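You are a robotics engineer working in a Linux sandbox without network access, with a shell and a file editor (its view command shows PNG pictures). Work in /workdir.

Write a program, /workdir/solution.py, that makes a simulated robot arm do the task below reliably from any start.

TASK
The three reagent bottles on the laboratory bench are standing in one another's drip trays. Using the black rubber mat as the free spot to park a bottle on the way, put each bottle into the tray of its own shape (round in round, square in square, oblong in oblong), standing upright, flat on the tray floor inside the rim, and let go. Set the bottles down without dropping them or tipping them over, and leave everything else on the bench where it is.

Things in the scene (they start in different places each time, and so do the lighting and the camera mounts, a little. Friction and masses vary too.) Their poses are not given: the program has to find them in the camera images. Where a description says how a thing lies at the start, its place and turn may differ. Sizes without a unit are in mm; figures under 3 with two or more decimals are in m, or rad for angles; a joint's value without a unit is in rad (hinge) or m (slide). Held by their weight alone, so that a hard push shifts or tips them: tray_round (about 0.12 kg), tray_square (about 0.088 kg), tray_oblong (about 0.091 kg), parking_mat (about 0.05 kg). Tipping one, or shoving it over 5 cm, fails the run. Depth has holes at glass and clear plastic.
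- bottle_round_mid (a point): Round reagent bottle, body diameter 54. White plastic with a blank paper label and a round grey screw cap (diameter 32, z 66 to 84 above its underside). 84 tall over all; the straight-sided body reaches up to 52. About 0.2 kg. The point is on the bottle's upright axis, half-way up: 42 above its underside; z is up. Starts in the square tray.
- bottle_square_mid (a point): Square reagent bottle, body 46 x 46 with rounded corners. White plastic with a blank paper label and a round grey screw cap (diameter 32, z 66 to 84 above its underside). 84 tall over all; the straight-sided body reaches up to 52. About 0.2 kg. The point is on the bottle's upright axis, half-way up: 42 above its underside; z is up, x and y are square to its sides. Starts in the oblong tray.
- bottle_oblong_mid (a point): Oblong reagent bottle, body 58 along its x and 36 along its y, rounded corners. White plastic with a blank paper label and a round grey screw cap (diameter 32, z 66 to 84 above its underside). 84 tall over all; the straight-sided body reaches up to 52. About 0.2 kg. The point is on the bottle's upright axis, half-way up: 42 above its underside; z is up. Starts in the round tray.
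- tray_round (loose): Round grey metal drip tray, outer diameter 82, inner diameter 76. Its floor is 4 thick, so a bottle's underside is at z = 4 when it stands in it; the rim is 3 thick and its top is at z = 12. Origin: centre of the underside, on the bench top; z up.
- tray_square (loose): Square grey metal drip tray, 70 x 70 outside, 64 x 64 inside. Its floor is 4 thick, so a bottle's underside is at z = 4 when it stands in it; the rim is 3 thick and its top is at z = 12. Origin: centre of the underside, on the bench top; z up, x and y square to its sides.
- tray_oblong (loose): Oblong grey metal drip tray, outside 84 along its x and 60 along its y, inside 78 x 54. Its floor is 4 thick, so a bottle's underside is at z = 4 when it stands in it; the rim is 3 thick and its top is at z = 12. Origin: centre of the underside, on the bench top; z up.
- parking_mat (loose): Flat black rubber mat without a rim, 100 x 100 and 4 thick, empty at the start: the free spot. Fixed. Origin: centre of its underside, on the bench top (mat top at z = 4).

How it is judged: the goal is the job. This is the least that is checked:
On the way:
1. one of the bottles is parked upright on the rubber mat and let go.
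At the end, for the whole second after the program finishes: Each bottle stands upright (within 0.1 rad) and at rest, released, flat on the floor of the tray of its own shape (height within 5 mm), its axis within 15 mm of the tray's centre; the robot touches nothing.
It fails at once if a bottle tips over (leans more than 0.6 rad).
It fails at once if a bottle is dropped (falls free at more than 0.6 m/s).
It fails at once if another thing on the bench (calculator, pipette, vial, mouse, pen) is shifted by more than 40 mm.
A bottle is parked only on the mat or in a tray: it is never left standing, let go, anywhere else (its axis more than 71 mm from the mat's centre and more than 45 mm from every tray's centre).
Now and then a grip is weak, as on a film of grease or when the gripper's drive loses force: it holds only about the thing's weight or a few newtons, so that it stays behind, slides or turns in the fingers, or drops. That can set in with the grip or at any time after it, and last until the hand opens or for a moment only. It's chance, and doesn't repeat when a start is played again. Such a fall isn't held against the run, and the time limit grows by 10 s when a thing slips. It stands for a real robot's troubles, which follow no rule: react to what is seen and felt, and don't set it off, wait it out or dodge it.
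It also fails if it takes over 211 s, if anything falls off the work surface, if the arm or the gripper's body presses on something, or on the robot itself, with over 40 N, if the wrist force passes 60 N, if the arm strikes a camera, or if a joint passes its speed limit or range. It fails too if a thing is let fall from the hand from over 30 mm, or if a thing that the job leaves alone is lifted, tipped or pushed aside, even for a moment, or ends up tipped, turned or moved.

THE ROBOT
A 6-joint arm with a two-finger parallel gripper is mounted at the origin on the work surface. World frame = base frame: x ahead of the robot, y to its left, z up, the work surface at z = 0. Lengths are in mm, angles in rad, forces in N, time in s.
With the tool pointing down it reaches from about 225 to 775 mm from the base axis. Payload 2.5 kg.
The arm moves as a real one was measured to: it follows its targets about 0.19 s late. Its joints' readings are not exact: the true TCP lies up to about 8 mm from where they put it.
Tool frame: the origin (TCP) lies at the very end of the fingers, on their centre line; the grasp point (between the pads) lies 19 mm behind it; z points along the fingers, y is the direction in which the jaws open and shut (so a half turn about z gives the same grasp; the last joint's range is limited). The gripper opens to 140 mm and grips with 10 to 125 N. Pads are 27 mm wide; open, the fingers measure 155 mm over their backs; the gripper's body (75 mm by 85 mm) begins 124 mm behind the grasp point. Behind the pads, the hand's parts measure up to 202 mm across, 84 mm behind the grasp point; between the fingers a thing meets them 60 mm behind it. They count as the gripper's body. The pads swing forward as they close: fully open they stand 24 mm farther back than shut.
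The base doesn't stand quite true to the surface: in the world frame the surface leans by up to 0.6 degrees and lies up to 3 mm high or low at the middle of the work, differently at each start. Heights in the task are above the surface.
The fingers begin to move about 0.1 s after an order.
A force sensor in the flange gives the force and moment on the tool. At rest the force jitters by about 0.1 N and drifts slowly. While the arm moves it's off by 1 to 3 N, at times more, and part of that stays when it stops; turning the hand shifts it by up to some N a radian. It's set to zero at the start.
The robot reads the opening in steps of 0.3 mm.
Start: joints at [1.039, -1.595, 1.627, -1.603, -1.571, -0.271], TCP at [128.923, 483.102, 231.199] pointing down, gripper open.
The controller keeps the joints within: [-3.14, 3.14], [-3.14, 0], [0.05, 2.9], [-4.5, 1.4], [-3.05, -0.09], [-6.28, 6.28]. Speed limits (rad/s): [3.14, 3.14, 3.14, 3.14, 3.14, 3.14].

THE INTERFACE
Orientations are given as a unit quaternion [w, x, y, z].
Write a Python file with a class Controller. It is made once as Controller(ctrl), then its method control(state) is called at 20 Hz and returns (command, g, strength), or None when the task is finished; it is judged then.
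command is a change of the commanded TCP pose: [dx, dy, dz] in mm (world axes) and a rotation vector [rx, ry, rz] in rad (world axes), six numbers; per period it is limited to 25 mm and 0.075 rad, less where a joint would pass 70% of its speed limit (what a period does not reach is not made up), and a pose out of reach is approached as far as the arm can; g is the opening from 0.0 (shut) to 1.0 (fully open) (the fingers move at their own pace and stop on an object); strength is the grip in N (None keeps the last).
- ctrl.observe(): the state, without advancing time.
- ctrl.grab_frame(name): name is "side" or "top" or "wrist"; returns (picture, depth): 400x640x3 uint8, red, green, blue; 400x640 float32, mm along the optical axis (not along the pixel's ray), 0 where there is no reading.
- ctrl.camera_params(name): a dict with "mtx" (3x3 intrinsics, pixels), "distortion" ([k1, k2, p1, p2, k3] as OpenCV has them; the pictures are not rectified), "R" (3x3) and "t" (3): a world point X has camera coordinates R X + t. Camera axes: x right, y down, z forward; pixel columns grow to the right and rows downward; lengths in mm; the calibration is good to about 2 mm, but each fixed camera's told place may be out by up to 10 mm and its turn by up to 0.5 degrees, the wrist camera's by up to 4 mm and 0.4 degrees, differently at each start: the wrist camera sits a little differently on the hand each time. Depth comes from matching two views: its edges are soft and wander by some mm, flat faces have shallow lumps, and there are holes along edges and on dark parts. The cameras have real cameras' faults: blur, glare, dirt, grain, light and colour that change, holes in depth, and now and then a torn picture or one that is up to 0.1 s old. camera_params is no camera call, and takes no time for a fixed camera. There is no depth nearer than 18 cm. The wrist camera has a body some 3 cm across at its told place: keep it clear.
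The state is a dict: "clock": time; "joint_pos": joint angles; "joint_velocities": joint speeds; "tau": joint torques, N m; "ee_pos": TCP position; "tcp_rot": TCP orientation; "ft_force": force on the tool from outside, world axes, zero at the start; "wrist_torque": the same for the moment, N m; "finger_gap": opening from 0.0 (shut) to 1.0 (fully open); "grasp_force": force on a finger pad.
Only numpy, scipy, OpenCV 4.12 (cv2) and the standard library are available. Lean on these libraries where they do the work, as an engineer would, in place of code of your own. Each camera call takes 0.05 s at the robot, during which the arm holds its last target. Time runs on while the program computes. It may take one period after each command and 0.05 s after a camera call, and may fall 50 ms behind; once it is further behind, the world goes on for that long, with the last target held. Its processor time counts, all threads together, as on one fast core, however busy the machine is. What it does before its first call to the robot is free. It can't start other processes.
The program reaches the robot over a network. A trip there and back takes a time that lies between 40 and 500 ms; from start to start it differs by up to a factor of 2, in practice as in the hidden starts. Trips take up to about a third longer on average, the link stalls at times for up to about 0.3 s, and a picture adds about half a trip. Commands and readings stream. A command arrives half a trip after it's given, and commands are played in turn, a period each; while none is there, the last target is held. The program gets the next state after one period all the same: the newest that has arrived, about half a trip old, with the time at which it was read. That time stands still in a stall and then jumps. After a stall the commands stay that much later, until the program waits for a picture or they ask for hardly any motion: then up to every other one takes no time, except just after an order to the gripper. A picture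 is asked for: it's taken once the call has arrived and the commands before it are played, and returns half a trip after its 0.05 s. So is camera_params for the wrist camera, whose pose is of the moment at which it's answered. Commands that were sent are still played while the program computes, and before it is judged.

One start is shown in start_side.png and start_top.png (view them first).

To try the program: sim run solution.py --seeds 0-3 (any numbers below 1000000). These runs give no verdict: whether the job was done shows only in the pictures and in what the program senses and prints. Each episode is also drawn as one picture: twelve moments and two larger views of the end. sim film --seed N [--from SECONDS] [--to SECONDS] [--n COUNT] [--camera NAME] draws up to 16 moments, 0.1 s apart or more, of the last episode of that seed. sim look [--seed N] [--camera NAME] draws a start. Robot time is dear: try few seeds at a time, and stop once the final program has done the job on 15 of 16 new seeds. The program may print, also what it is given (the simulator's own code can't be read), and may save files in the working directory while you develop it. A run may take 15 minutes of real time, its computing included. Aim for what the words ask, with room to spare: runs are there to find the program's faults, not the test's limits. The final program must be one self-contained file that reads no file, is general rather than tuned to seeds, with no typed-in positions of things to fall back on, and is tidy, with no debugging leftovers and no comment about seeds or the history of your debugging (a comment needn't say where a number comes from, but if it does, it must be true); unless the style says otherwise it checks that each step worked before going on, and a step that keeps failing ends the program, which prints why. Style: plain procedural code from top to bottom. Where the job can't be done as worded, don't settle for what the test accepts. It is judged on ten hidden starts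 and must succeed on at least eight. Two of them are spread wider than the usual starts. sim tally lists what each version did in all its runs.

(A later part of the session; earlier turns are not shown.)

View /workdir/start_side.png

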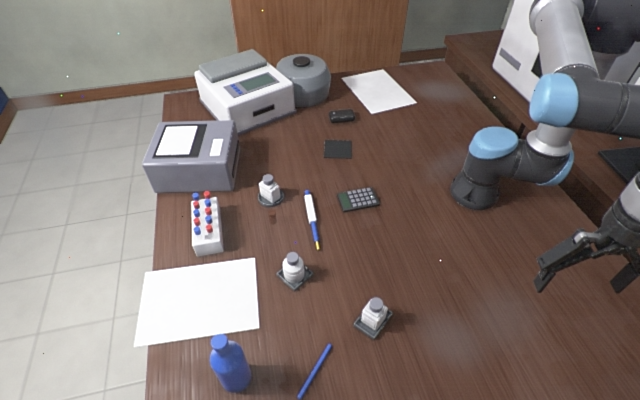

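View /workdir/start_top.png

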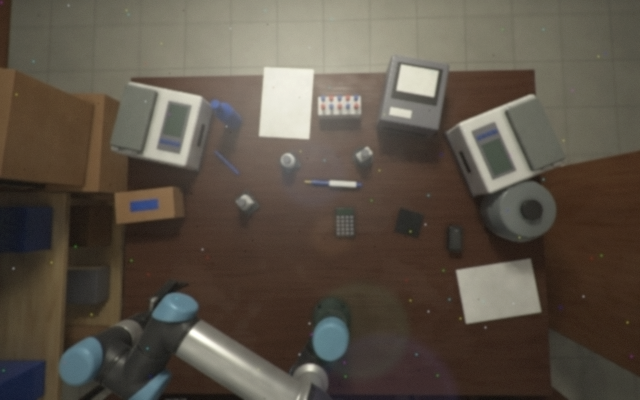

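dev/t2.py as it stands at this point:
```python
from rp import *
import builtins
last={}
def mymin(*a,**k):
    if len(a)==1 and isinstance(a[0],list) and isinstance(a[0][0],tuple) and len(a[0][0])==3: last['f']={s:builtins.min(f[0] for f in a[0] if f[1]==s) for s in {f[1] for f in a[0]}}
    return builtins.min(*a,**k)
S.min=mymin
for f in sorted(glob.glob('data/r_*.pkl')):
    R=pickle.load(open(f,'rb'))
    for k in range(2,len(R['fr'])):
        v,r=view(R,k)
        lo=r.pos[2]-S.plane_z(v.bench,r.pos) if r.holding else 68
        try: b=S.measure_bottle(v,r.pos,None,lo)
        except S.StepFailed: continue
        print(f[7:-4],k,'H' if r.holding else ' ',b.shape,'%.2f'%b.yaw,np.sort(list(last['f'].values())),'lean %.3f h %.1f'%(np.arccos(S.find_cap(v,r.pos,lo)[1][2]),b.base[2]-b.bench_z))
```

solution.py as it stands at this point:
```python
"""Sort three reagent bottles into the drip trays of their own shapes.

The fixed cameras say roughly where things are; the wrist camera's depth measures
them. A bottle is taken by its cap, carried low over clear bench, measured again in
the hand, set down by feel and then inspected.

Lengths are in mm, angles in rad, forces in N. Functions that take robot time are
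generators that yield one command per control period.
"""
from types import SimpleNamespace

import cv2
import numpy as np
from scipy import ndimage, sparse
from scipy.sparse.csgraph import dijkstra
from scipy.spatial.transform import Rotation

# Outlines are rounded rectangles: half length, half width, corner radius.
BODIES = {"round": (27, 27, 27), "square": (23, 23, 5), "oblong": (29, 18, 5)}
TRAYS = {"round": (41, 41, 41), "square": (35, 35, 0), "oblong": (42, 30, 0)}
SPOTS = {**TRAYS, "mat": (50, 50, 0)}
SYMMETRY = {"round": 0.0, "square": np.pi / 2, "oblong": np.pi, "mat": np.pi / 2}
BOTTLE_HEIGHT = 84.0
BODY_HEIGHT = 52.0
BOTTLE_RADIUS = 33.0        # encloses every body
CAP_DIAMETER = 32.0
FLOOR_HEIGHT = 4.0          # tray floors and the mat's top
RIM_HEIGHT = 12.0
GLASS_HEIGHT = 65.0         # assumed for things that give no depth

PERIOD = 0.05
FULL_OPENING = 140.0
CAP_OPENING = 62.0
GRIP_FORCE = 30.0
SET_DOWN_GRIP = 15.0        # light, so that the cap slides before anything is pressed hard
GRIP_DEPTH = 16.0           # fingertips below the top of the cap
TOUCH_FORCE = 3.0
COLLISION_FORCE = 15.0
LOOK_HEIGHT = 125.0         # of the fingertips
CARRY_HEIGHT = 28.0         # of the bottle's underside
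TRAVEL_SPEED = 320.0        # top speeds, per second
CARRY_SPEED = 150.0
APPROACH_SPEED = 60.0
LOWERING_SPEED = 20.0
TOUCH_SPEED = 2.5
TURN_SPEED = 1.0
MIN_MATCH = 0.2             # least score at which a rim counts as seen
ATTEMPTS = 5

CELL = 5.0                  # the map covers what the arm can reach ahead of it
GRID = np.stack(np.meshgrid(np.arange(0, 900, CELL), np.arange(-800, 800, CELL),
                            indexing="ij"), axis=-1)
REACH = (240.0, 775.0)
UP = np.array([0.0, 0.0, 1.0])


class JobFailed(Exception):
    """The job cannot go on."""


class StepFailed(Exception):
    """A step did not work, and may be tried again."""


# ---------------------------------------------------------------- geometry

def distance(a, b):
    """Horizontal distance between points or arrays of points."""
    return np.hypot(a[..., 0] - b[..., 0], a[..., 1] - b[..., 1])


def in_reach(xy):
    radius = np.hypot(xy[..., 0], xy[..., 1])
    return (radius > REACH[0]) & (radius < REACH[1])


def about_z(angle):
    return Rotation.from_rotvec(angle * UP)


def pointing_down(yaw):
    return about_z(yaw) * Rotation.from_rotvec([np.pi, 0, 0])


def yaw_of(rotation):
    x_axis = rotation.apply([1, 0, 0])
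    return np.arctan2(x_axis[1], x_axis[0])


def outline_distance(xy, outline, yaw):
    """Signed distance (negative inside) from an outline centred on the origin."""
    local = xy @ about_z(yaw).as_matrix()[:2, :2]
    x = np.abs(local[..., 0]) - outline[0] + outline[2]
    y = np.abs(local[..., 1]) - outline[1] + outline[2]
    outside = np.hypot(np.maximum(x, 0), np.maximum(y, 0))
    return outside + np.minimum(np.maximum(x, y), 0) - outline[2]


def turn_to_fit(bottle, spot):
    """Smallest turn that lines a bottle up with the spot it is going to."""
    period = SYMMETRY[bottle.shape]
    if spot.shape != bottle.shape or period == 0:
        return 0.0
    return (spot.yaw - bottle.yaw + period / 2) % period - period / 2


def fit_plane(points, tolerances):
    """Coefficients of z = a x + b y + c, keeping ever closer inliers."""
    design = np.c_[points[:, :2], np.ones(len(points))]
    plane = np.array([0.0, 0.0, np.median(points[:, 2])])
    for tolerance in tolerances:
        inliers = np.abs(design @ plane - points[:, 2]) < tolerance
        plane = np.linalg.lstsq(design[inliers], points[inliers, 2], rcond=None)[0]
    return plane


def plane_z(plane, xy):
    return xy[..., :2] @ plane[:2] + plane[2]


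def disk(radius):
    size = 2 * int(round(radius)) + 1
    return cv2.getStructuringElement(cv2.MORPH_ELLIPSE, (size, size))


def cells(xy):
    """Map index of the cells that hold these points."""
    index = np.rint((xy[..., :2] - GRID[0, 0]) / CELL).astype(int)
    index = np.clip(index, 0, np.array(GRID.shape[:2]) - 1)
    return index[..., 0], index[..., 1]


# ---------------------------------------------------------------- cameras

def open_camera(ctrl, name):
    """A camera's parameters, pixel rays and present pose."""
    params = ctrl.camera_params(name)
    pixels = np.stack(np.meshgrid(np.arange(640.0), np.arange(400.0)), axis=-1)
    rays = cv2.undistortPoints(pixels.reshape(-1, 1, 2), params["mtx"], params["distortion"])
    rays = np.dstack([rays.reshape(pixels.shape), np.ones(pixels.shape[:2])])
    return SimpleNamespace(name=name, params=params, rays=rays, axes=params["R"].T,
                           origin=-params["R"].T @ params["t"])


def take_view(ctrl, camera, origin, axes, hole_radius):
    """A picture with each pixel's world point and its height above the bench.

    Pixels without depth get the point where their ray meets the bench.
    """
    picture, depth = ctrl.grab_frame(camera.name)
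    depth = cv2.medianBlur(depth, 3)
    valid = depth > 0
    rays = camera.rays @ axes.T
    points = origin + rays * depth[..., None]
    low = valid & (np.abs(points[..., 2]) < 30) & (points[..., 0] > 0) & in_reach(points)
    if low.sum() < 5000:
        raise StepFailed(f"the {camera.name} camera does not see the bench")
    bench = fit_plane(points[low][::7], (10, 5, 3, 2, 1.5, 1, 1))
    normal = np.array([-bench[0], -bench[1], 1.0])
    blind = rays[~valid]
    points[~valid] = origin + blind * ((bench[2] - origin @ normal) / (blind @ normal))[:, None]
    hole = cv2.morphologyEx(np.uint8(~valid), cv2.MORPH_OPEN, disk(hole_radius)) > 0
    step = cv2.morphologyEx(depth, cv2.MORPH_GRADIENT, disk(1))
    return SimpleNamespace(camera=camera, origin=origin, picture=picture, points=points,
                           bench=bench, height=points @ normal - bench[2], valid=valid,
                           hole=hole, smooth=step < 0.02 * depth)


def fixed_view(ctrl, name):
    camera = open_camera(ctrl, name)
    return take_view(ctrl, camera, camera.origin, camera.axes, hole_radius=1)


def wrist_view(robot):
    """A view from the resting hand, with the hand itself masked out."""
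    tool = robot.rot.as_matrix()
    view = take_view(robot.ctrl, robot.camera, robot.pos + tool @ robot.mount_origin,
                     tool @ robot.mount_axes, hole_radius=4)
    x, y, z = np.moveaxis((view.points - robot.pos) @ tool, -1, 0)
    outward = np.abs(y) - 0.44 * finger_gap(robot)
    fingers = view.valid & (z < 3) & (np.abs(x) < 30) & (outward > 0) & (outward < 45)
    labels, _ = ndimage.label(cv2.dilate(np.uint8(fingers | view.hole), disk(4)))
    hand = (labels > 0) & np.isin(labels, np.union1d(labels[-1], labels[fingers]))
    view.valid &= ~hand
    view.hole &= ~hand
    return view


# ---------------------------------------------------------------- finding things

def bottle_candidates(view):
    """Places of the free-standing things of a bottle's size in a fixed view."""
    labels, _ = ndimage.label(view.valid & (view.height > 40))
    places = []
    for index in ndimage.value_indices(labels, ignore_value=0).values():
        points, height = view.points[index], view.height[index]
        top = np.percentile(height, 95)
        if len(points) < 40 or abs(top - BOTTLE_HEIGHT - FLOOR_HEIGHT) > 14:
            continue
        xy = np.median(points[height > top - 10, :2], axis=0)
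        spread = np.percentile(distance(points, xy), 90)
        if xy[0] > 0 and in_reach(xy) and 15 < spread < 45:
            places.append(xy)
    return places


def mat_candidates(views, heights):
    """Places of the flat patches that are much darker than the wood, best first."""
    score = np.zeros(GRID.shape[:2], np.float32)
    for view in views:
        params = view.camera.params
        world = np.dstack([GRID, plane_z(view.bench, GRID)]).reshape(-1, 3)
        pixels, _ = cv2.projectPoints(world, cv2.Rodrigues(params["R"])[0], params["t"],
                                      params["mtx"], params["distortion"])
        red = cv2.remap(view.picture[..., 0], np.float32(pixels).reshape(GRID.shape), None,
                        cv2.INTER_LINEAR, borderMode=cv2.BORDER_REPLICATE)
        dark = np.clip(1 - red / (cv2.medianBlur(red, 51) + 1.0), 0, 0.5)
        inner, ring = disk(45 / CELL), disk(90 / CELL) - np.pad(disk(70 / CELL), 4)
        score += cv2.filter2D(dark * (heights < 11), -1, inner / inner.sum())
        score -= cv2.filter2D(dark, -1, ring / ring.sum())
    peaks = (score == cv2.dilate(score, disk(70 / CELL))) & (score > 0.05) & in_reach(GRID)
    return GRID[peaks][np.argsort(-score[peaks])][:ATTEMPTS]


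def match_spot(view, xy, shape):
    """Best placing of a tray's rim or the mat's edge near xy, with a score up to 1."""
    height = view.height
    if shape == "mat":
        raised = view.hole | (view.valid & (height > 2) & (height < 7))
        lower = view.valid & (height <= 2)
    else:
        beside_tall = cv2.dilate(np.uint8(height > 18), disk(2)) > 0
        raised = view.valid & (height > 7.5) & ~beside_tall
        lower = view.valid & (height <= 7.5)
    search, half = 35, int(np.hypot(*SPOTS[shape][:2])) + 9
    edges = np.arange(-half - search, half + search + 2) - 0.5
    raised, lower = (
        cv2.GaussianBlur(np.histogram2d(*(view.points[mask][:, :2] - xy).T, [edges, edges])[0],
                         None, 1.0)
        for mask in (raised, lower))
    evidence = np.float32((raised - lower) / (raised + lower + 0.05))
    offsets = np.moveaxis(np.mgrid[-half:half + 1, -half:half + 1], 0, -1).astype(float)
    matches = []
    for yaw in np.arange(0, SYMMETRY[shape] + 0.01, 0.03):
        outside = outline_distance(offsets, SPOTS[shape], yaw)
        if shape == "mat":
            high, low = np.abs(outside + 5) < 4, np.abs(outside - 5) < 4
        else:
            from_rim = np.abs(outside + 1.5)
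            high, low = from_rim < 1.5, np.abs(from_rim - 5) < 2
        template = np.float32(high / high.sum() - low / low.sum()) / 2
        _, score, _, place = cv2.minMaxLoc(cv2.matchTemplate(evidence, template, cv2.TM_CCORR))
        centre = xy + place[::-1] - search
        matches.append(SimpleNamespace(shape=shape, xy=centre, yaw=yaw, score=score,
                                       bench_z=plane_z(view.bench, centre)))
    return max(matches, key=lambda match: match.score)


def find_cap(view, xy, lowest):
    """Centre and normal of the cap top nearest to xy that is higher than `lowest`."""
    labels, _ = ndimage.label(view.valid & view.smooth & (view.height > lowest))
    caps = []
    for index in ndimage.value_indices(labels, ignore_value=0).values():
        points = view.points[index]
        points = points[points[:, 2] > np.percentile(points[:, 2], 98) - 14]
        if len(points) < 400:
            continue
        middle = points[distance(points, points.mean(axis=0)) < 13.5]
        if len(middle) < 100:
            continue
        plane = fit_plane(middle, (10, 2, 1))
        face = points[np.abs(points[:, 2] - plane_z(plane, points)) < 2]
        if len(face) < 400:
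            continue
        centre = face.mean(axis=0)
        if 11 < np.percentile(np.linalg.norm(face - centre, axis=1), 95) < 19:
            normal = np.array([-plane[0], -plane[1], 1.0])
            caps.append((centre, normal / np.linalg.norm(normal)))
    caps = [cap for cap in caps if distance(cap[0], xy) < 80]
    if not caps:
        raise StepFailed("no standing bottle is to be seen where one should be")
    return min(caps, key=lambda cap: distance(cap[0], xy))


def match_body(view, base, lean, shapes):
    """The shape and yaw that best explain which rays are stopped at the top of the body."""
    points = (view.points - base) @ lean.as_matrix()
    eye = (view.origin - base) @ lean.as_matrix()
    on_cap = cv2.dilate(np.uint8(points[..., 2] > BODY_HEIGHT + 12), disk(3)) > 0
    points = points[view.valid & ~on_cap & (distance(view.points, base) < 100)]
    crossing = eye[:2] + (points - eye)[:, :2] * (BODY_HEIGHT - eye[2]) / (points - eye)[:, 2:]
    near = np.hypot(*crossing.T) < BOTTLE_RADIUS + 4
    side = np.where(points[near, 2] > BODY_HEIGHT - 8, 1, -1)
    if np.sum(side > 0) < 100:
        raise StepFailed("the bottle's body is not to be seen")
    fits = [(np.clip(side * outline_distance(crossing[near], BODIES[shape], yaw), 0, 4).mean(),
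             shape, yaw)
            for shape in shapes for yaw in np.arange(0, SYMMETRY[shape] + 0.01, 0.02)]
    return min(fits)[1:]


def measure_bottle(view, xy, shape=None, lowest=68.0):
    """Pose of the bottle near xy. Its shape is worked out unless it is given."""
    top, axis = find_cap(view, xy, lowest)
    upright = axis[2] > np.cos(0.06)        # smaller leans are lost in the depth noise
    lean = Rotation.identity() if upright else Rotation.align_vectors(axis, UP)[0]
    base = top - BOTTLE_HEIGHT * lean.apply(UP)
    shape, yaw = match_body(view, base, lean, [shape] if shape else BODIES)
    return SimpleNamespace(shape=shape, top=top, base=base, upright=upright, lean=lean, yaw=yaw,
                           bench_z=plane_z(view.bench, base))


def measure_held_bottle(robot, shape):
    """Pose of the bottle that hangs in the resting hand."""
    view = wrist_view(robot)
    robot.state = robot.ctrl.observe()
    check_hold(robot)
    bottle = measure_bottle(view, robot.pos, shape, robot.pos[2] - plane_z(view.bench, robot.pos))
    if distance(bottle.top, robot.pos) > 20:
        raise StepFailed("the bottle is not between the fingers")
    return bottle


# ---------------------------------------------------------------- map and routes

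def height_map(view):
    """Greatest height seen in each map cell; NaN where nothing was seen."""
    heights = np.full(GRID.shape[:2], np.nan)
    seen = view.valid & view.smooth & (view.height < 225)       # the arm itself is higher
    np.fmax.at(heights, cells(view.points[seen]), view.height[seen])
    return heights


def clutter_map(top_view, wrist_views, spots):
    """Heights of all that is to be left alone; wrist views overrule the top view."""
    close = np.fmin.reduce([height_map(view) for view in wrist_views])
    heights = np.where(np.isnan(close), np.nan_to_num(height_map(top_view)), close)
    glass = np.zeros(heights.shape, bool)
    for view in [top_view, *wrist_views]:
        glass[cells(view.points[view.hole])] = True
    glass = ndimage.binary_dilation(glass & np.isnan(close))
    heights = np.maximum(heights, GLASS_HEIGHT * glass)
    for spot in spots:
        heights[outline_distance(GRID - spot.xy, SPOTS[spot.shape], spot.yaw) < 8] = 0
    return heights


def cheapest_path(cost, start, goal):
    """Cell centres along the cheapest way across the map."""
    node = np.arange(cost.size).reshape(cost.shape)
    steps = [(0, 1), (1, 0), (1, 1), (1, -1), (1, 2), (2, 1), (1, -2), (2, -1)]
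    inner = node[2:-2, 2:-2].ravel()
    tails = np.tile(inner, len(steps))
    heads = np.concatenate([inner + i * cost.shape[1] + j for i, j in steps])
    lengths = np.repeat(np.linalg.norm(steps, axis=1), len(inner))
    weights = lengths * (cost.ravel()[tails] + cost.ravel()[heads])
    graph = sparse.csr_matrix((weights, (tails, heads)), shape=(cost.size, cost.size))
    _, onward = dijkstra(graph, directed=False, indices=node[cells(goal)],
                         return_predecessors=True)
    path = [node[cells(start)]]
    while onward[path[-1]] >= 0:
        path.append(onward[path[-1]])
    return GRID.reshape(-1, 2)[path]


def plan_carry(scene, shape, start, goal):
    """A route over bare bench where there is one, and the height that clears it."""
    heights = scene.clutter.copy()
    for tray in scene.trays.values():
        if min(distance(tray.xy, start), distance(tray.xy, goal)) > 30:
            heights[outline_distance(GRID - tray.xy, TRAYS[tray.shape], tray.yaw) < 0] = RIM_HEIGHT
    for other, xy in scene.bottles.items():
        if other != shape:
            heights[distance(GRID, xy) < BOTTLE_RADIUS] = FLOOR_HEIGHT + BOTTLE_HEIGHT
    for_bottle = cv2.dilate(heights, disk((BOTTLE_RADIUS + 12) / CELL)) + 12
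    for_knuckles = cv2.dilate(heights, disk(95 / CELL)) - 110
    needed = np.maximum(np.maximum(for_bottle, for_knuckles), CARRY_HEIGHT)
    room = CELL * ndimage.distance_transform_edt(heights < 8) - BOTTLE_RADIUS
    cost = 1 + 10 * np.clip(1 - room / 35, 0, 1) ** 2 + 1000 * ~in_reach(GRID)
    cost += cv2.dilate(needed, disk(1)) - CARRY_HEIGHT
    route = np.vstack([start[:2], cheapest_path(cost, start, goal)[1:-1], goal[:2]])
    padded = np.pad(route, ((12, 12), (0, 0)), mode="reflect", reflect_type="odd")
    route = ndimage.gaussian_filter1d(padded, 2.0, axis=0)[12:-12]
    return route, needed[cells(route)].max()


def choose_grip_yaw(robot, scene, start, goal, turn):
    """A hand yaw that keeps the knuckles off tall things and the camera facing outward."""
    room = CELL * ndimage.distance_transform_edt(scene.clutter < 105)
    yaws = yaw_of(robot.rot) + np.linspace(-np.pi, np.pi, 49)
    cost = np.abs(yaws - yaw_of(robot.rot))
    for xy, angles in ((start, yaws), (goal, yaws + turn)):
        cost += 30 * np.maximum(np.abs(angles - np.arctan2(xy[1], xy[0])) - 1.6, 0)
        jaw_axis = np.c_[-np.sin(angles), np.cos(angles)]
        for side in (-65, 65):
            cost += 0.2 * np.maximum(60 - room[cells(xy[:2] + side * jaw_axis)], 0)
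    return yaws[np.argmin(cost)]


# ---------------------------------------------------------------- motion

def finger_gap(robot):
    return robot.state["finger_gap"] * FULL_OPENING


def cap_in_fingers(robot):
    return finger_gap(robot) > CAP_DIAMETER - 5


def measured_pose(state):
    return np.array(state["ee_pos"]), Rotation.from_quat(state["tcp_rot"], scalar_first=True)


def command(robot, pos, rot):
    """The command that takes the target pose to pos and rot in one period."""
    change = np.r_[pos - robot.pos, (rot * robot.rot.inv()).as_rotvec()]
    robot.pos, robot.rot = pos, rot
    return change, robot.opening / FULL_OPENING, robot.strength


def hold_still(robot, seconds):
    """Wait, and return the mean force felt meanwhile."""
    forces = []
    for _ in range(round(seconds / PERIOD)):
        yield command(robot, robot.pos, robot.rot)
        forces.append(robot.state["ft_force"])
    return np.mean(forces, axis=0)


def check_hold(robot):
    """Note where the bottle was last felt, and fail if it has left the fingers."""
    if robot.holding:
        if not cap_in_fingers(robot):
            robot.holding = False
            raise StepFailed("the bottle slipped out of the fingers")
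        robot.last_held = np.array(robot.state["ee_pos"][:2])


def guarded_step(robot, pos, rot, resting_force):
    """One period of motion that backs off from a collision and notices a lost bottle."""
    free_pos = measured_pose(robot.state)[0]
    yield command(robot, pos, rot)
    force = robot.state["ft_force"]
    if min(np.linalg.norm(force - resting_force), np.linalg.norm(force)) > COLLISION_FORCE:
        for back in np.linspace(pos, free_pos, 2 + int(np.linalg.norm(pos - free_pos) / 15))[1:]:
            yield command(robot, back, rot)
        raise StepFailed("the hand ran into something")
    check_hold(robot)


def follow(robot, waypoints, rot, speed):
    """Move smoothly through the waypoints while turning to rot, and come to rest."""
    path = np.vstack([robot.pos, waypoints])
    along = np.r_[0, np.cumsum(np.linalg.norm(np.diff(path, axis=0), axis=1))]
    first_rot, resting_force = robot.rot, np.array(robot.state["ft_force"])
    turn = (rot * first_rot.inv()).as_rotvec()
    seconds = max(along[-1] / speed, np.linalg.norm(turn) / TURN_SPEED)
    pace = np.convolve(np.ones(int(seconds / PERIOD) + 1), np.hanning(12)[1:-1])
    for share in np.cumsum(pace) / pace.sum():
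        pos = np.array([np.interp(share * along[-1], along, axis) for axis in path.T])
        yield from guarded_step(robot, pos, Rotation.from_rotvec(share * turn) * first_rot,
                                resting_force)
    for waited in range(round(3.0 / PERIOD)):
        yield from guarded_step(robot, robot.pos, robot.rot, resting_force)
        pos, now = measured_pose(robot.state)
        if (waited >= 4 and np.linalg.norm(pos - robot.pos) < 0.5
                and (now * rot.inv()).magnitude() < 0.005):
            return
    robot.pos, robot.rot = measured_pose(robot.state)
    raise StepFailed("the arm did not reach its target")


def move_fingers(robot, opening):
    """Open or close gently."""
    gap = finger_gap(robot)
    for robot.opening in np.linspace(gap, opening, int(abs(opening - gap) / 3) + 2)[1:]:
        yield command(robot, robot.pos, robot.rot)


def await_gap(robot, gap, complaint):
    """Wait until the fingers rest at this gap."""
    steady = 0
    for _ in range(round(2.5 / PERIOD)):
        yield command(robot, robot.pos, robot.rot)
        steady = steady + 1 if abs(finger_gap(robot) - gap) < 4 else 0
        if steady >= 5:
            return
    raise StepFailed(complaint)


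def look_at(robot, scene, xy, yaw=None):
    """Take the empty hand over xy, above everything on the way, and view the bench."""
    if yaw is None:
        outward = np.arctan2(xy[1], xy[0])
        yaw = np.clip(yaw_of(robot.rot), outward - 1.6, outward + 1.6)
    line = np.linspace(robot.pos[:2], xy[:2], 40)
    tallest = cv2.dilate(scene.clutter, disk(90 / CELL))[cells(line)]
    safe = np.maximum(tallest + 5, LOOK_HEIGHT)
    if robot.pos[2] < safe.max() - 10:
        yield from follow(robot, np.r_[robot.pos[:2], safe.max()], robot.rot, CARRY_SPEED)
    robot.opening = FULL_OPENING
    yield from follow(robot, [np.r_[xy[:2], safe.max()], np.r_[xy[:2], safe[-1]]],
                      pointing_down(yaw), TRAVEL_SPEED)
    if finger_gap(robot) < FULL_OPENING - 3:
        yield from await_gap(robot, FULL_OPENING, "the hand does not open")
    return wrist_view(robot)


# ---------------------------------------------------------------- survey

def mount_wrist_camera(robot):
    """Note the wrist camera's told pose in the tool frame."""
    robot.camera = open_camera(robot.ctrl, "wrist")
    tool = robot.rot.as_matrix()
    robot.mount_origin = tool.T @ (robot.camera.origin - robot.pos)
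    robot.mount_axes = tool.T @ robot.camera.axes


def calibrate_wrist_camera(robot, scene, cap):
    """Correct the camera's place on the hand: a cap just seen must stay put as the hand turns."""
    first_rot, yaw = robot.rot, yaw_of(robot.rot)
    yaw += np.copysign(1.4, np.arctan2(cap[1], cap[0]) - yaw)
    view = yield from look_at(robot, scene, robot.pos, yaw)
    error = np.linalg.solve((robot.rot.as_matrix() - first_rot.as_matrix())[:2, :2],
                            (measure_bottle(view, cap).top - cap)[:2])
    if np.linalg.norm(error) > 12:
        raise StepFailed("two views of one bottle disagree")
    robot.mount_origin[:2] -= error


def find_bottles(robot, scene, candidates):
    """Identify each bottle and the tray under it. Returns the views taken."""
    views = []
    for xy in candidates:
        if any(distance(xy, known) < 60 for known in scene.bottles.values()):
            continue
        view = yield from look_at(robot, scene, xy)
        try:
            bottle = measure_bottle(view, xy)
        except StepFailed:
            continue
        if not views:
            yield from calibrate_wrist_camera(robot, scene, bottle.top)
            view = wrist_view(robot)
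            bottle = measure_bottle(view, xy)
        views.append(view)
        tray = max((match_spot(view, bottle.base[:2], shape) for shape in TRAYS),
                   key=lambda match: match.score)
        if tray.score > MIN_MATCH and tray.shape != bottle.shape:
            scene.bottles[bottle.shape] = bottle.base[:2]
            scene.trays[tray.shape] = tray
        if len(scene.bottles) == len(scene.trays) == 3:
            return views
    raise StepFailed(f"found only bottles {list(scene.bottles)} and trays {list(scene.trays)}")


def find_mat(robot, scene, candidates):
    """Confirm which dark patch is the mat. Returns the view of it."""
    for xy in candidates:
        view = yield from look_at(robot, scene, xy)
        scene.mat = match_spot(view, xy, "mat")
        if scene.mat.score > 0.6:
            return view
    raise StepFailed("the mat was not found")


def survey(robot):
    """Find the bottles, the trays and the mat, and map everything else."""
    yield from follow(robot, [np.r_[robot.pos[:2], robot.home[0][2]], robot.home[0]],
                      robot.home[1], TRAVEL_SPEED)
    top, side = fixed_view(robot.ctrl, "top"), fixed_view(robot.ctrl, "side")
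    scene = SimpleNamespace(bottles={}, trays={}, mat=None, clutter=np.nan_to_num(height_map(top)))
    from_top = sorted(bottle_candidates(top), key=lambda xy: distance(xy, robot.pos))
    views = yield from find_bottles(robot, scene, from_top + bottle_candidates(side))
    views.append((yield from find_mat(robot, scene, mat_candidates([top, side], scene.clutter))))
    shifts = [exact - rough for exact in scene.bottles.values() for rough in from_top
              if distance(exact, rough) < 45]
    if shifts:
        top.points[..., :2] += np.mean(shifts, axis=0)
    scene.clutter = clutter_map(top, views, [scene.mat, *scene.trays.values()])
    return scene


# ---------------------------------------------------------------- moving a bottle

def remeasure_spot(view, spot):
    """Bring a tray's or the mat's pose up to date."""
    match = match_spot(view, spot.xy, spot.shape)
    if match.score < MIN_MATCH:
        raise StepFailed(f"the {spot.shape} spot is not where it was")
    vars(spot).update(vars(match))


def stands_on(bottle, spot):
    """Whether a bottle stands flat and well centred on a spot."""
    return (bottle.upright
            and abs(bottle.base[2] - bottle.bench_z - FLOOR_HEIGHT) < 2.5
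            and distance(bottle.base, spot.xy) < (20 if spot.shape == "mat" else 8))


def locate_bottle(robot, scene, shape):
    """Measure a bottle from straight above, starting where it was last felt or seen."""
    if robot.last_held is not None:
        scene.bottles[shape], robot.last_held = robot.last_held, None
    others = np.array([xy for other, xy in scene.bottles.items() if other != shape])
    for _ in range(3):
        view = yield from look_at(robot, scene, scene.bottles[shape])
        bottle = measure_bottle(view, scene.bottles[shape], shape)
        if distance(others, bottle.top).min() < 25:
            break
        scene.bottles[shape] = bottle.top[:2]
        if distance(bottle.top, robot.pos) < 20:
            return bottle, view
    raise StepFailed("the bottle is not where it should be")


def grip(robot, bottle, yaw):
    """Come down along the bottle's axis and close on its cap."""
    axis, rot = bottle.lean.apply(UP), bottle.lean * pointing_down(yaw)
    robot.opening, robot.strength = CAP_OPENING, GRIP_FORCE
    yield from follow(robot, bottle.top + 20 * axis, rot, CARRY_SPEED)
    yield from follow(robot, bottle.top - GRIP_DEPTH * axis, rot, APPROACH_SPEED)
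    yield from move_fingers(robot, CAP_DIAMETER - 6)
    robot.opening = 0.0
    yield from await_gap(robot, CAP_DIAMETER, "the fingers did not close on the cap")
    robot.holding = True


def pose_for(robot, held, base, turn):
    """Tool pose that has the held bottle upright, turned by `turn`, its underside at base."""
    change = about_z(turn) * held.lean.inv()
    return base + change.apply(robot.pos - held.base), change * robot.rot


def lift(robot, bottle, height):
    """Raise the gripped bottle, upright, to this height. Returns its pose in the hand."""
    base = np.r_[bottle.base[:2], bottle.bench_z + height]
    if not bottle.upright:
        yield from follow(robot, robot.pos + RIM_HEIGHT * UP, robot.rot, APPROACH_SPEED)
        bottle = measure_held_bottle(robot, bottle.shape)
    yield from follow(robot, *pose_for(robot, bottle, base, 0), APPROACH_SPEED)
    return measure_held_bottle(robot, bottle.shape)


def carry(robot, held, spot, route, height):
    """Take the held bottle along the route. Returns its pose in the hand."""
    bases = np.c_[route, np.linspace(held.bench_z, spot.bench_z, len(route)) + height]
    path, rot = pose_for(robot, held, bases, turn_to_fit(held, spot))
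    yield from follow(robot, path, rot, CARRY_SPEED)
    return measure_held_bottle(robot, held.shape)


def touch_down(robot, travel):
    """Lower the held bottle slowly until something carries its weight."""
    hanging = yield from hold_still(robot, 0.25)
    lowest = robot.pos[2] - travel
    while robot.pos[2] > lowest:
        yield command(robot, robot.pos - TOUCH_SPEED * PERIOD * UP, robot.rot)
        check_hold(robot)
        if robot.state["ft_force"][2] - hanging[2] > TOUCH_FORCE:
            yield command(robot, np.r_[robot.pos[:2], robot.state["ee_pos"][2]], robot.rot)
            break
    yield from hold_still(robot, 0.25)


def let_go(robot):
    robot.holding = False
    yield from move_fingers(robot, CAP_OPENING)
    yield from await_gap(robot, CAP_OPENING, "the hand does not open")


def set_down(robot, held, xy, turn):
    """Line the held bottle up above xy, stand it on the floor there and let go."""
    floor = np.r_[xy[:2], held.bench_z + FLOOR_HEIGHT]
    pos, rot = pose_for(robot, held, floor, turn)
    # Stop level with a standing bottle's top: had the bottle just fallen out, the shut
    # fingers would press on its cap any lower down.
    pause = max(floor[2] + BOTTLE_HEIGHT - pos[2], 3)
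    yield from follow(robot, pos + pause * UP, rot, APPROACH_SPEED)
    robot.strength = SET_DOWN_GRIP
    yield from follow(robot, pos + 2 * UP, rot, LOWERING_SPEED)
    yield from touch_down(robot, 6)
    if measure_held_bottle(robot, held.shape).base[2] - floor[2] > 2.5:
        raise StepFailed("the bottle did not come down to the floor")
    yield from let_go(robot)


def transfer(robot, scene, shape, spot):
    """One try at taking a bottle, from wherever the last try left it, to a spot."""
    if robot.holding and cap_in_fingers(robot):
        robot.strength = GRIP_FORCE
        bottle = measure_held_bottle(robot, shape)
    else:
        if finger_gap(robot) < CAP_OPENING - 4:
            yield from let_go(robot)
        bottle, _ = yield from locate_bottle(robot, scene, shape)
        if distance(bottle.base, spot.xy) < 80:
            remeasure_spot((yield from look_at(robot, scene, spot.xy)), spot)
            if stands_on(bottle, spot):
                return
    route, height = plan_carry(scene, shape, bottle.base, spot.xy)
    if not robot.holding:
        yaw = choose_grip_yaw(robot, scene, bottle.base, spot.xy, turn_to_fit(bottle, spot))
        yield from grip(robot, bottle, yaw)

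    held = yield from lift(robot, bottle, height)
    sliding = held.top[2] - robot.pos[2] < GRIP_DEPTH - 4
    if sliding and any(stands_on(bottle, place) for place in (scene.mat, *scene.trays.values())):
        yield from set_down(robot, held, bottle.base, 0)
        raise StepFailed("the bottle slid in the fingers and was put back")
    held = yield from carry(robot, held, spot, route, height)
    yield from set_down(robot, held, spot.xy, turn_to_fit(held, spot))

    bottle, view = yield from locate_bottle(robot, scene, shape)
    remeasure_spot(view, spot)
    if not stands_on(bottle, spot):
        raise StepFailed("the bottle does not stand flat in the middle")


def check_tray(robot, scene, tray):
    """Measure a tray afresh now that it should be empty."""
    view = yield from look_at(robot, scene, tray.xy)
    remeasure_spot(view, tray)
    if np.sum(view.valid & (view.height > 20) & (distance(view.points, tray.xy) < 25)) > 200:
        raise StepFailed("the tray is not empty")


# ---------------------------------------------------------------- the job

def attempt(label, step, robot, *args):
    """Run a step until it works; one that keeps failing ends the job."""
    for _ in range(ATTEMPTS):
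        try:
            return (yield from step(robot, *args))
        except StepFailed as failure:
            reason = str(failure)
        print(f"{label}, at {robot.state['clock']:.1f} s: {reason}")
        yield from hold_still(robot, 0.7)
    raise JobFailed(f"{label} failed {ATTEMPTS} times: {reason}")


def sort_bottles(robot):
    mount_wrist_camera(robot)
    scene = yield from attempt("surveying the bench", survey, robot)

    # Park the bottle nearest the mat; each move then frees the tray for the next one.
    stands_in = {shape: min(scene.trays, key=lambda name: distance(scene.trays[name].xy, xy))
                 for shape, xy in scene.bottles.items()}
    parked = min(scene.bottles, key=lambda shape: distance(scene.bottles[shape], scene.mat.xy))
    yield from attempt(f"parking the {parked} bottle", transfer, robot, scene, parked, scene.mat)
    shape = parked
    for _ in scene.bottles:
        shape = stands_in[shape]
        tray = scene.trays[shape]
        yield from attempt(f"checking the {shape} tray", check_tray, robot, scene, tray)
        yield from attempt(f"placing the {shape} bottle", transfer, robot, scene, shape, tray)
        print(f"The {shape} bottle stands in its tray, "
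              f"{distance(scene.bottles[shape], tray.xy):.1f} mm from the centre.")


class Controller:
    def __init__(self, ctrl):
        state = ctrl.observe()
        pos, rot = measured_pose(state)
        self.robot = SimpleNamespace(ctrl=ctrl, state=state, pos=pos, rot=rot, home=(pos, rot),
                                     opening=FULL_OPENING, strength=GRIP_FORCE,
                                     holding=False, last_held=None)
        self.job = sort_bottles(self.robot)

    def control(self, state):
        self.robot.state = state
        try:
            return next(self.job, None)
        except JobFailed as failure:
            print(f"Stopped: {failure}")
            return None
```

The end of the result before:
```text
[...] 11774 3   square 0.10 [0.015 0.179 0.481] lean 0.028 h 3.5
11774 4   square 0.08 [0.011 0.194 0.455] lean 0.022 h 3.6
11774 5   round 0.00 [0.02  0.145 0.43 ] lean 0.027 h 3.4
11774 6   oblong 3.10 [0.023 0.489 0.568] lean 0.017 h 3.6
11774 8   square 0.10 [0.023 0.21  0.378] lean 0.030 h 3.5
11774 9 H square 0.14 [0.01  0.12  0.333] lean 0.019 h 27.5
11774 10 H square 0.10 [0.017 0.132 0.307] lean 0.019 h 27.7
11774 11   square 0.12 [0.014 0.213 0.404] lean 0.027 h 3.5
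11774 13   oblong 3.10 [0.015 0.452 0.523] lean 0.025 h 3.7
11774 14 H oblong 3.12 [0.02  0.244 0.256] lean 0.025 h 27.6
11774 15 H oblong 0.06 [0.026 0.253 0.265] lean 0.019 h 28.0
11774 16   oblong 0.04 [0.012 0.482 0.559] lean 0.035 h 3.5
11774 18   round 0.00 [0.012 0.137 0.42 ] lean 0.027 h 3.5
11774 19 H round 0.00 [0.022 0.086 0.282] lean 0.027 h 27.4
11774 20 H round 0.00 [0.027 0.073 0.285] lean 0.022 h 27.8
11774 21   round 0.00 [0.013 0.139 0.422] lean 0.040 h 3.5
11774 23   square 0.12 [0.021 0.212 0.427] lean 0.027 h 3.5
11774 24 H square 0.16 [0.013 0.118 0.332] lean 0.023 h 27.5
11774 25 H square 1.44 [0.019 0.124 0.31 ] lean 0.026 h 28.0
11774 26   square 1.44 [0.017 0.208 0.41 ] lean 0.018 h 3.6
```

```bash
cd /workdir; python3 - <<'E'
s=open('solution.py').read()
a=s.index("        middle = points[distance(points, points.mean"); b=s.index("    caps = [cap for cap in caps if")
s=s[:a]+'''        middle = points[np.argsort(distance(points, points.mean(axis=0)))[:len(points) // 3]]
        face = points[np.abs(points[:, 2] - plane_z(fit_plane(middle, (10, 2)), points)) < 2]
        if len(face) < 400:
            continue
        centre = face.mean(axis=0)
        radius = np.linalg.norm(face - centre, axis=1)
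        if 11 < np.percentile(radius, 95) < 19:
            slope = fit_plane(face[radius < np.percentile(radius, 80)], (10, 2)) - view.bench
            normal = np.array([-slope[0], -slope[1], 1.0])
            caps.append((centre, normal / np.linalg.norm(normal)))
'''+s[b:]
s=s.replace("np.cos(0.06)","np.cos(0.07)")
open('solution.py','w').write(s)
E
python3 dev/t2.py | awk '{print $(NF-2)}' | sort -n | tr '\n' ' '; cat solution.py dev/hook.py > dev/logged.py; time sim run dev/logged.py --seeds 2-5
```

```text
0.001 0.002 0.003 0.004 0.004 0.004 0.004 0.004 0.004 0.004 0.005 0.005 0.005 0.005 0.005 0.006 0.006 0.008 0.008 0.009 0.009 0.009 0.010 0.010 0.010 0.010 0.011 0.011 0.012 0.012 0.013 0.013 0.013 0.013 0.013 0.013 0.013 0.014 0.014 0.015 0.015 0.015 0.018 0.022 0.026 seed 2: ran (135.02 s, 2.17 s of it while the program computed)
  peaks (forces smoothed over 0.04 s; joint_speed as a share of its limit): {'wrist_N': 23.2, 'joint_speed': 0.32}
  printed:
       4.3 #2 bottle oblong [472.49 390.08] h 3.7 yaw 2.60 lean 0.00 
       7.2 #3 bottle oblong [468.92 391.37] h 3.7 yaw 2.58 lean 0.00 
       7.2 #4 bottle oblong [471.47 392.39] h 3.7 yaw 2.58 lean 0.00 
      10.3 #5 bottle square [515.03 205.07] h 3.6 yaw 1.04 lean 0.00 
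      13.4 #6 bottle round [ 597.16 -190.49] h 3.6 yaw 0.00 lean 0.00 
      18.8 #8 bottle round [ 596.92 -190.85] h 3.5 yaw 0.00 lean 0.00 
      18.8    route 248 h 28
      25.1 #9 HELD round [ 596.9  -190.64] h 27.5 yaw 0.00 lean 0.00 [ -0.04  -0.21 -15.77]
      28.5 #10 HELD round [ 366.   -270.99] h 27.9 yaw 0.00 lean 0.00 [ -0.04  -0.23 -15.81]
      33.0    touch after 2.5
      33.5 #11 HELD round [ 365.71 -270.88] h 3.9 yaw 0.00 lean 0.00 [ -0.34  -0.32 -16.3 ]
      36.8 #12 bottle round [ 365.65 -271.61] h 3.6 yaw 0.00 lean 0.00 
      36.8    spot mat [ 366. -271.] yaw 0.18 score 0.89
      39.5    spot square [ 592.16 -190.49] yaw 0.96 score 0.69
      42.5 #14 bottle square [514.7  204.83] h 3.7 yaw 1.06 lean 0.00 
      42.5    route 425 h 28
      48.9 #15 HELD square [514.71 205.13] h 27.6 yaw 1.04 lean 0.00 [ -0.02  -0.29 -15.71]
      53.4 #16 HELD square [ 591.99 -190.58] h 27.9 yaw 0.96 lean 0.00 [ -0.18  -0.18 -15.74]
      58.1    touch after 2.5
      58.6 #17 HELD square [ 592.24 -190.49] h 3.8 yaw 0.96 lean 0.00 [ -0.1   -0.2  -15.73]
      61.9 #18 bottle square [ 592.54 -191.19] h 3.6 yaw 0.96 lean 0.00 
      61.9    spot square [ 592.16 -189.49] yaw 0.93 score 0.45
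    The square bottle stands in its tray, 1.7 mm from the centre.
      64.8    spot oblong [513.03 205.07] yaw 2.64 score 0.71
      67.2 #20 bottle oblong [471.19 392.91] h 3.7 yaw 2.58 lean 0.00 
      67.2    route 196 h 28
      73.6 #21 HELD oblong [471.12 393.16] h 27.5 yaw 2.60 lean 0.00 [ -0.11  -0.24 -15.76]
      76.5 #22 HELD oblong [512.95 205.12] h 27.8 yaw 2.66 lean 0.00 [ -0.2   -0.28 -15.77]
      81.0    touch after 2.5
      81.6 #23 HELD oblong [513.3  204.98] h 3.8 yaw 2.62 lean 0.00 [  0.08  -0.23 -15.76]
      84.9 #24 bottle oblong [513.15 204.65] h 3.7 yaw 2.62 lean 0.00 
      84.9    spot oblong [512.03 205.07] yaw 2.64 score 0.49
    The oblong bottle stands in its tray, 1.2 mm from the centre.
      87.3    spot round [470.47 394.39] yaw 0.00 score 0.67
      91.1 #26 bottle round [ 365.52 -271.98] h 3.7 yaw 0.00 lean 0.00 
      91.1    route 749 h 28
    placing the round bottle, at 96.7 s: the bottle slipped out of the fingers
     101.3 #27 bottle round [ 365.   -272.49] h 3.7 yaw 0.00 lean 0.00 
     101.3    route 749 h 28
    placing the round bottle, at 107.0 s: the hand ran into something
     111.4 #28 bottle round [ 365.11 -272.44] h 3.6 yaw 0.00 lean 0.00 
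     111.4    route 749 h 28
     117.8 #29 HELD round [ 365.38 -272.19] h 27.5 yaw 0.00 lean 0.00 [  0.23  -0.29 -15.69]
     124.4 #30 HELD round [470.41 394.38] h 27.7 yaw 0.00 lean 0.00 [  0.17  -0.27 -15.61]
     129.2    touch after 2.6
     129.7 #31 HELD round [470.54 394.31] h 3.7 yaw 0.00 lean 0.00 [  0.26  -0.21 -15.64]
     133.0 #32 bottle round [470.37 394.11] h 3.6 yaw 0.00 lean 0.00 
     133.0    spot round [470.47 394.39] yaw 0.00 score 0.48
    The round bottle stands in its tray, 0.3 mm from the centre.
    id 22156
seed 3: ran (136.06 s, 2.02 s of it while the program computed)
  peaks (forces smoothed over 0.04 s; joint_speed as a share of its limit): {'wrist_N': 20.42, 'joint_speed': 0.31}
  printed:
       4.7 #2 bottle oblong [362.01 370.96] h 4.0 yaw 1.54 lean 0.00 
       8.3 #3 bottle oblong [361.83 370.58] h 4.0 yaw 1.52 lean 0.00 
       8.3 #4 bottle oblong [361.81 370.81] h 4.0 yaw 1.52 lean 0.00 
      12.4 #5 bottle square [654.48 232.48] h 3.9 yaw 0.04 lean 0.00 
      15.8 #6 bottle round [701.76 -90.73] h 4.0 yaw 0.00 lean 0.00 
      22.6 #8 bottle round [701.63 -90.54] h 4.0 yaw 0.00 lean 0.00 
      22.6    route 332 h 28
      29.9 #9 HELD round [702.39 -90.57] h 27.5 yaw 0.00 lean 0.00 [  0.76  -0.04 -15.79]
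      34.2 #10 HELD round [ 532.01 -373.09] h 27.7 yaw 0.00 lean 0.00 [  0.78   0.05 -15.77]
      39.3    touch after 2.3
      39.9 #11 HELD round [ 531.94 -373.03] h 4.0 yaw 0.00 lean 0.00 [  0.72   0.08 -15.82]
      44.0 #12 bottle round [ 531.11 -373.43] h 3.9 yaw 0.00 lean 0.00 
      44.0    spot mat [ 532. -373.] yaw 0.63 score 0.92
      47.1    spot square [702.76 -89.73] yaw 1.08 score 0.66
      50.3 #14 bottle square [654.47 232.41] h 3.9 yaw 0.06 lean 0.00 
      50.3    route 380 h 28
      57.7 #15 HELD square [655.04 232.29] h 27.6 yaw 0.04 lean 0.00 [  0.58   0.07 -15.89]
      62.3 #16 HELD square [702.91 -89.73] h 27.7 yaw 1.08 lean 0.00 [  0.71  -0.01 -15.89]
      67.2    touch after 2.1
      68.1 #17 HELD square [702.53 -89.59] h 4.1 yaw 1.10 lean 0.00 [  0.44   0.02 -15.9 ]
      72.1 #18 bottle square [702.28 -89.89] h 4.0 yaw 1.08 lean 0.00 
      72.1    spot square [702.76 -89.73] yaw 1.08 score 0.55
    The square bottle stands in its tray, 0.5 mm from the centre.
      75.4    spot oblong [654.48 233.48] yaw 0.00 score 0.72
      78.7 #20 bottle oblong [361.67 371.09] h 4.0 yaw 1.54 lean 0.00 
      78.7    route 325 h 28
      87.1 #21 HELD oblong [362.13 371.18] h 27.6 yaw 1.54 lean 0.00 [  0.47   0.06 -15.81]
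      91.3 #22 HELD oblong [654.49 233.64] h 27.6 yaw 0.00 lean 0.00 [  0.33  -0.   -15.73]
      96.1    touch after 1.9
      96.8 #23 HELD oblong [654.55 233.39] h 4.4 yaw 3.14 lean 0.00 [  0.43  -0.04 -15.79]
     100.9 #24 bottle oblong [654.07 233.46] h 4.0 yaw 3.14 lean 0.00 
     100.9    spot oblong [655.48 233.48] yaw 0.00 score 0.50
    The oblong bottle stands in its tray, 1.4 mm from the centre.
     104.1    spot round [360.81 372.81] yaw 0.00 score 0.67
     108.5 #26 bottle round [ 531.02 -373.05] h 3.9 yaw 0.00 lean 0.00 
     108.5    route 847 h 28
     116.2 #27 HELD round [ 531.59 -373.62] h 27.6 yaw 0.00 lean 0.00 [  0.81  -0.02 -15.86]
     124.0 #28 HELD round [360.73 372.77] h 27.9 yaw 0.00 lean 0.00 [  0.77   0.06 -15.92]
     129.0    touch after 2.2
     129.8 #29 HELD round [360.89 372.92] h 4.0 yaw 0.00 lean 0.00 [  0.74  -0.07 -15.96]
     133.8 #30 bottle round [360.2  373.56] h 3.9 yaw 0.00 lean 0.00 
     133.8    spot round [360.81 372.81] yaw 0.00 score 0.48
    The round bottle stands in its tray, 1.0 mm from the centre.
    id 4641
seed 4: ran (128.25 s, 1.94 s of it while the program computed)
  peaks (forces smoothed over 0.04 s; joint_speed as a share of its limit): {'wrist_N': 25.4, 'joint_speed': 0.31}
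  printed:
       5.4 #2 bottle square [605.29 224.53] h 3.9 yaw 1.54 lean 0.00 
       8.7 #3 bottle square [605.41 222.85] h 3.9 yaw 1.50 lean 0.00 
       8.7 #4 bottle square [604.44 223.45] h 3.9 yaw 1.50 lean 0.00 
      12.4 #5 bottle round [607.63 -52.13] h 3.9 yaw 0.00 lean 0.00 
      15.6 #6 bottle oblong [ 513.56 -336.8 ] h 4.0 yaw 0.74 lean 0.00 
      22.1 #8 bottle square [604.47 223.42] h 4.0 yaw 1.52 lean 0.00 
      22.1    route 217 h 28
      29.3 #9 HELD square [604.6 223.6] h 27.6 yaw 1.50 lean 0.00 [  0.11  -0.19 -15.81]
      32.6 #10 HELD square [404.98 151.93] h 28.0 yaw 1.50 lean 0.00 [  0.1   -0.11 -15.88]
      37.5    touch after 2.1
      38.3 #11 HELD square [404.89 152.07] h 4.1 yaw 1.50 lean 0.00 [ -0.02  -0.17 -16.  ]
      42.2 #12 bottle square [404.82 151.95] h 4.0 yaw 1.52 lean 0.00 
      42.2    spot mat [404. 152.] yaw 1.38 score 0.91
      45.1    spot oblong [601.44 222.45] yaw 0.00 score 0.70
      48.9 #14 bottle oblong [ 513.65 -337.  ] h 4.0 yaw 0.76 lean 0.00 
      48.9    route 689 h 28
      56.2 #15 HELD oblong [ 513.81 -336.77] h 27.5 yaw 0.76 lean 0.00 [  0.14  -0.24 -15.83]
      62.7 #16 HELD oblong [601.31 222.5 ] h 27.7 yaw 3.12 lean 0.00 [  0.    -0.17 -15.87]
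      67.5    touch after 2.2
      68.1 #17 HELD oblong [601.42 222.51] h 4.1 yaw 0.00 lean 0.00 [ -0.06  -0.2  -15.9 ]
      72.0 #18 bottle oblong [601.19 222.82] h 4.1 yaw 0.00 lean 0.00 
      72.0    spot oblong [602.44 222.45] yaw 0.00 score 0.51
    The oblong bottle stands in its tray, 1.3 mm from the centre.
      76.0    spot round [ 512.56 -336.8 ] yaw 0.00 score 0.66
      78.8 #20 bottle round [607.71 -51.91] h 3.9 yaw 0.00 lean 0.00 
      78.8    route 306 h 28
      86.0 #21 HELD round [608.09 -52.03] h 27.5 yaw 0.00 lean 0.00 [  0.35  -0.2  -15.81]
      89.9 #22 HELD round [ 512.67 -336.83] h 27.6 yaw 0.00 lean 0.00 [  0.45  -0.26 -15.77]
      94.7    touch after 2.3
      95.3 #23 HELD round [ 512.54 -336.82] h 4.0 yaw 0.00 lean 0.00 [  0.45  -0.23 -15.83]
      99.1 #24 bottle round [ 512.23 -336.52] h 3.9 yaw 0.00 lean 0.00 
      99.1    spot round [ 512.56 -336.8 ] yaw 0.00 score 0.46
    The round bottle stands in its tray, 0.4 mm from the centre.
     102.1    spot square [605.63 -49.13] yaw 1.11 score 0.68
     105.0 #26 bottle square [405.01 151.97] h 4.0 yaw 1.50 lean 0.00 
     105.0    route 387 h 28
     112.1 #27 HELD square [405.24 152.07] h 27.6 yaw 1.52 lean 0.00 [  0.09  -0.24 -15.74]
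     116.6 #28 HELD square [605.54 -49.26] h 27.8 yaw 1.12 lean 0.00 [  0.18  -0.11 -15.71]
     121.4    touch after 2.2
     122.0 #29 HELD square [605.68 -49.01] h 4.0 yaw 1.10 lean 0.00 [  0.08  -0.19 -15.72]
     126.0 #30 bottle square [605.68 -48.46] h 4.0 yaw 1.08 lean 0.00 
     126.0    spot square [606.63 -49.13] yaw 1.11 score 0.49
    The square bottle stands in its tray, 1.2 mm from the centre.
    id 3049
seed 5: ran (114.87 s, 2.18 s of it while the program computed)
  peaks (forces smoothed over 0.04 s; joint_speed as a share of its limit): {'wrist_N': 27.02, 'joint_speed': 0.31}
  printed:
       4.5 #2 bottle round [484.07 243.76] h 3.8 yaw 0.00 lean 0.00 
       7.5 #3 bottle round [484.82 238.86] h 3.8 yaw 0.00 lean 0.00 
       7.5 #4 bottle round [481.94 240.86] h 3.8 yaw 0.00 lean 0.00 
      10.7 #5 bottle oblong [662.19  45.12] h 4.0 yaw 2.14 lean 0.00 
      13.7 #6 bottle square [ 509.09 -275.03] h 3.9 yaw 1.14 lean 0.00 
      18.4 #8 bottle square [ 509.15 -274.91] h 3.9 yaw 1.14 lean 0.00 
      18.4    route 156 h 28
      24.6 #9 HELD square [ 509.12 -274.77] h 27.5 yaw 1.12 lean 0.00 [ -0.04  -0.14 -15.8 ]
      27.2 #10 HELD square [ 528.02 -122.94] h 27.8 yaw 1.10 lean 0.00 [ -0.03  -0.2  -15.83]
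      31.6    touch after 2.3
      32.0 #11 HELD square [ 527.88 -123.12] h 4.0 yaw 1.12 lean 0.00 [ -0.14  -0.06 -15.85]
      35.2 #12 bottle square [ 527.95 -123.59] h 3.9 yaw 1.16 lean 0.00 
      35.2    spot mat [ 528. -123.] yaw 0.48 score 0.90
      37.4    spot oblong [ 507.09 -275.03] yaw 2.76 score 0.68
      40.3 #14 bottle oblong [662.16  45.02] h 4.0 yaw 2.14 lean 0.00 
      40.3    route 383 h 28
      46.4 #15 HELD oblong [662.19  45.16] h 27.5 yaw 2.16 lean 0.00 [  0.02  -0.14 -15.78]
      50.5 #16 HELD oblong [ 507.01 -275.04] h 27.9 yaw 2.76 lean 0.00 [ -0.05  -0.17 -15.84]
    placing the oblong bottle, at 52.9 s: the hand ran into something
      54.0 #17 HELD oblong [ 507.1  -275.21] h 4.1 yaw 2.78 lean 0.00 [ -0.16  -0.13 -11.32]
      54.0    route 0 h 28
      55.9 #18 HELD oblong [ 507.15 -275.3 ] h 27.6 yaw 2.76 lean 0.00 [ -0.16  -0.02 -11.22]
      60.2    touch after 2.1
      60.7 #19 HELD oblong [ 507.23 -275.19] h 4.1 yaw 2.78 lean 0.00 [ -0.03   0.02 -11.21]
    placing the oblong bottle, at 61.8 s: the bottle slid in the fingers and was put back
      64.7 #20 bottle oblong [ 507.31 -275.82] h 4.0 yaw 2.74 lean 0.00 
      65.9    spot oblong [ 508.09 -277.03] yaw 2.76 score 0.48
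    The oblong bottle stands in its tray, 1.4 mm from the centre.
      68.7    spot round [660.19  46.12] yaw 0.00 score 0.68
      71.1 #23 bottle round [481.72 240.88] h 3.9 yaw 0.00 lean 0.00 
      71.1    route 265 h 28
      77.3 #24 HELD round [481.85 241.07] h 27.6 yaw 0.00 lean 0.00 [  0.2   -0.11 -15.77]
      80.6 #25 HELD round [660.1   46.17] h 27.7 yaw 0.00 lean 0.00 [  0.14  -0.2  -15.63]
      85.1    touch after 2.4
      85.6 #26 HELD round [659.92  45.9 ] h 4.2 yaw 0.00 lean 0.00 [ -0.2   -0.14 -16.34]
      88.9 #27 bottle round [660.25  45.01] h 3.8 yaw 0.00 lean 0.00 
      88.9    spot round [660.19  46.12] yaw 0.00 score 0.48
    The round bottle stands in its tray, 1.1 mm from the centre.
      91.3    spot square [479.94 243.86] yaw 0.93 score 0.72
      94.1 #29 bottle square [ 528.   -123.86] h 3.9 yaw 1.12 lean 0.00 
      94.1    route 387 h 28
     100.5 #30 HELD square [ 527.96 -123.74] h 27.6 yaw 1.14 lean 0.00 [  0.02  -0.13 -15.83]
     104.8 #31 HELD square [480.03 243.83] h 27.8 yaw 0.92 lean 0.00 [  0.11  -0.07 -15.85]
     109.1    touch after 2.2
     109.6 #32 HELD square [480.06 243.97] h 4.0 yaw 0.96 lean 0.00 [  0.26  -0.14 -15.87]
     112.8 #33 bottle square [479.96 243.71] h 3.9 yaw 0.92 lean 0.00 
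     112.8    spot square [479.94 243.86] yaw 0.93 score 0.47
    The square bottle stands in its tray, 0.2 mm from the centre.
    id 4310
seed 2 drawn, picture: /workdir/pics/film_11_2.png
seed 3 drawn, picture: /workdir/pics/film_11_3.png
seed 4 drawn, picture: /workdir/pics/film_11_4.png
seed 5 drawn, picture: /workdir/pics/film_11_5.png
4 run

real	1m57.086s
user	0m0.026s
sys	0m0.005s
```

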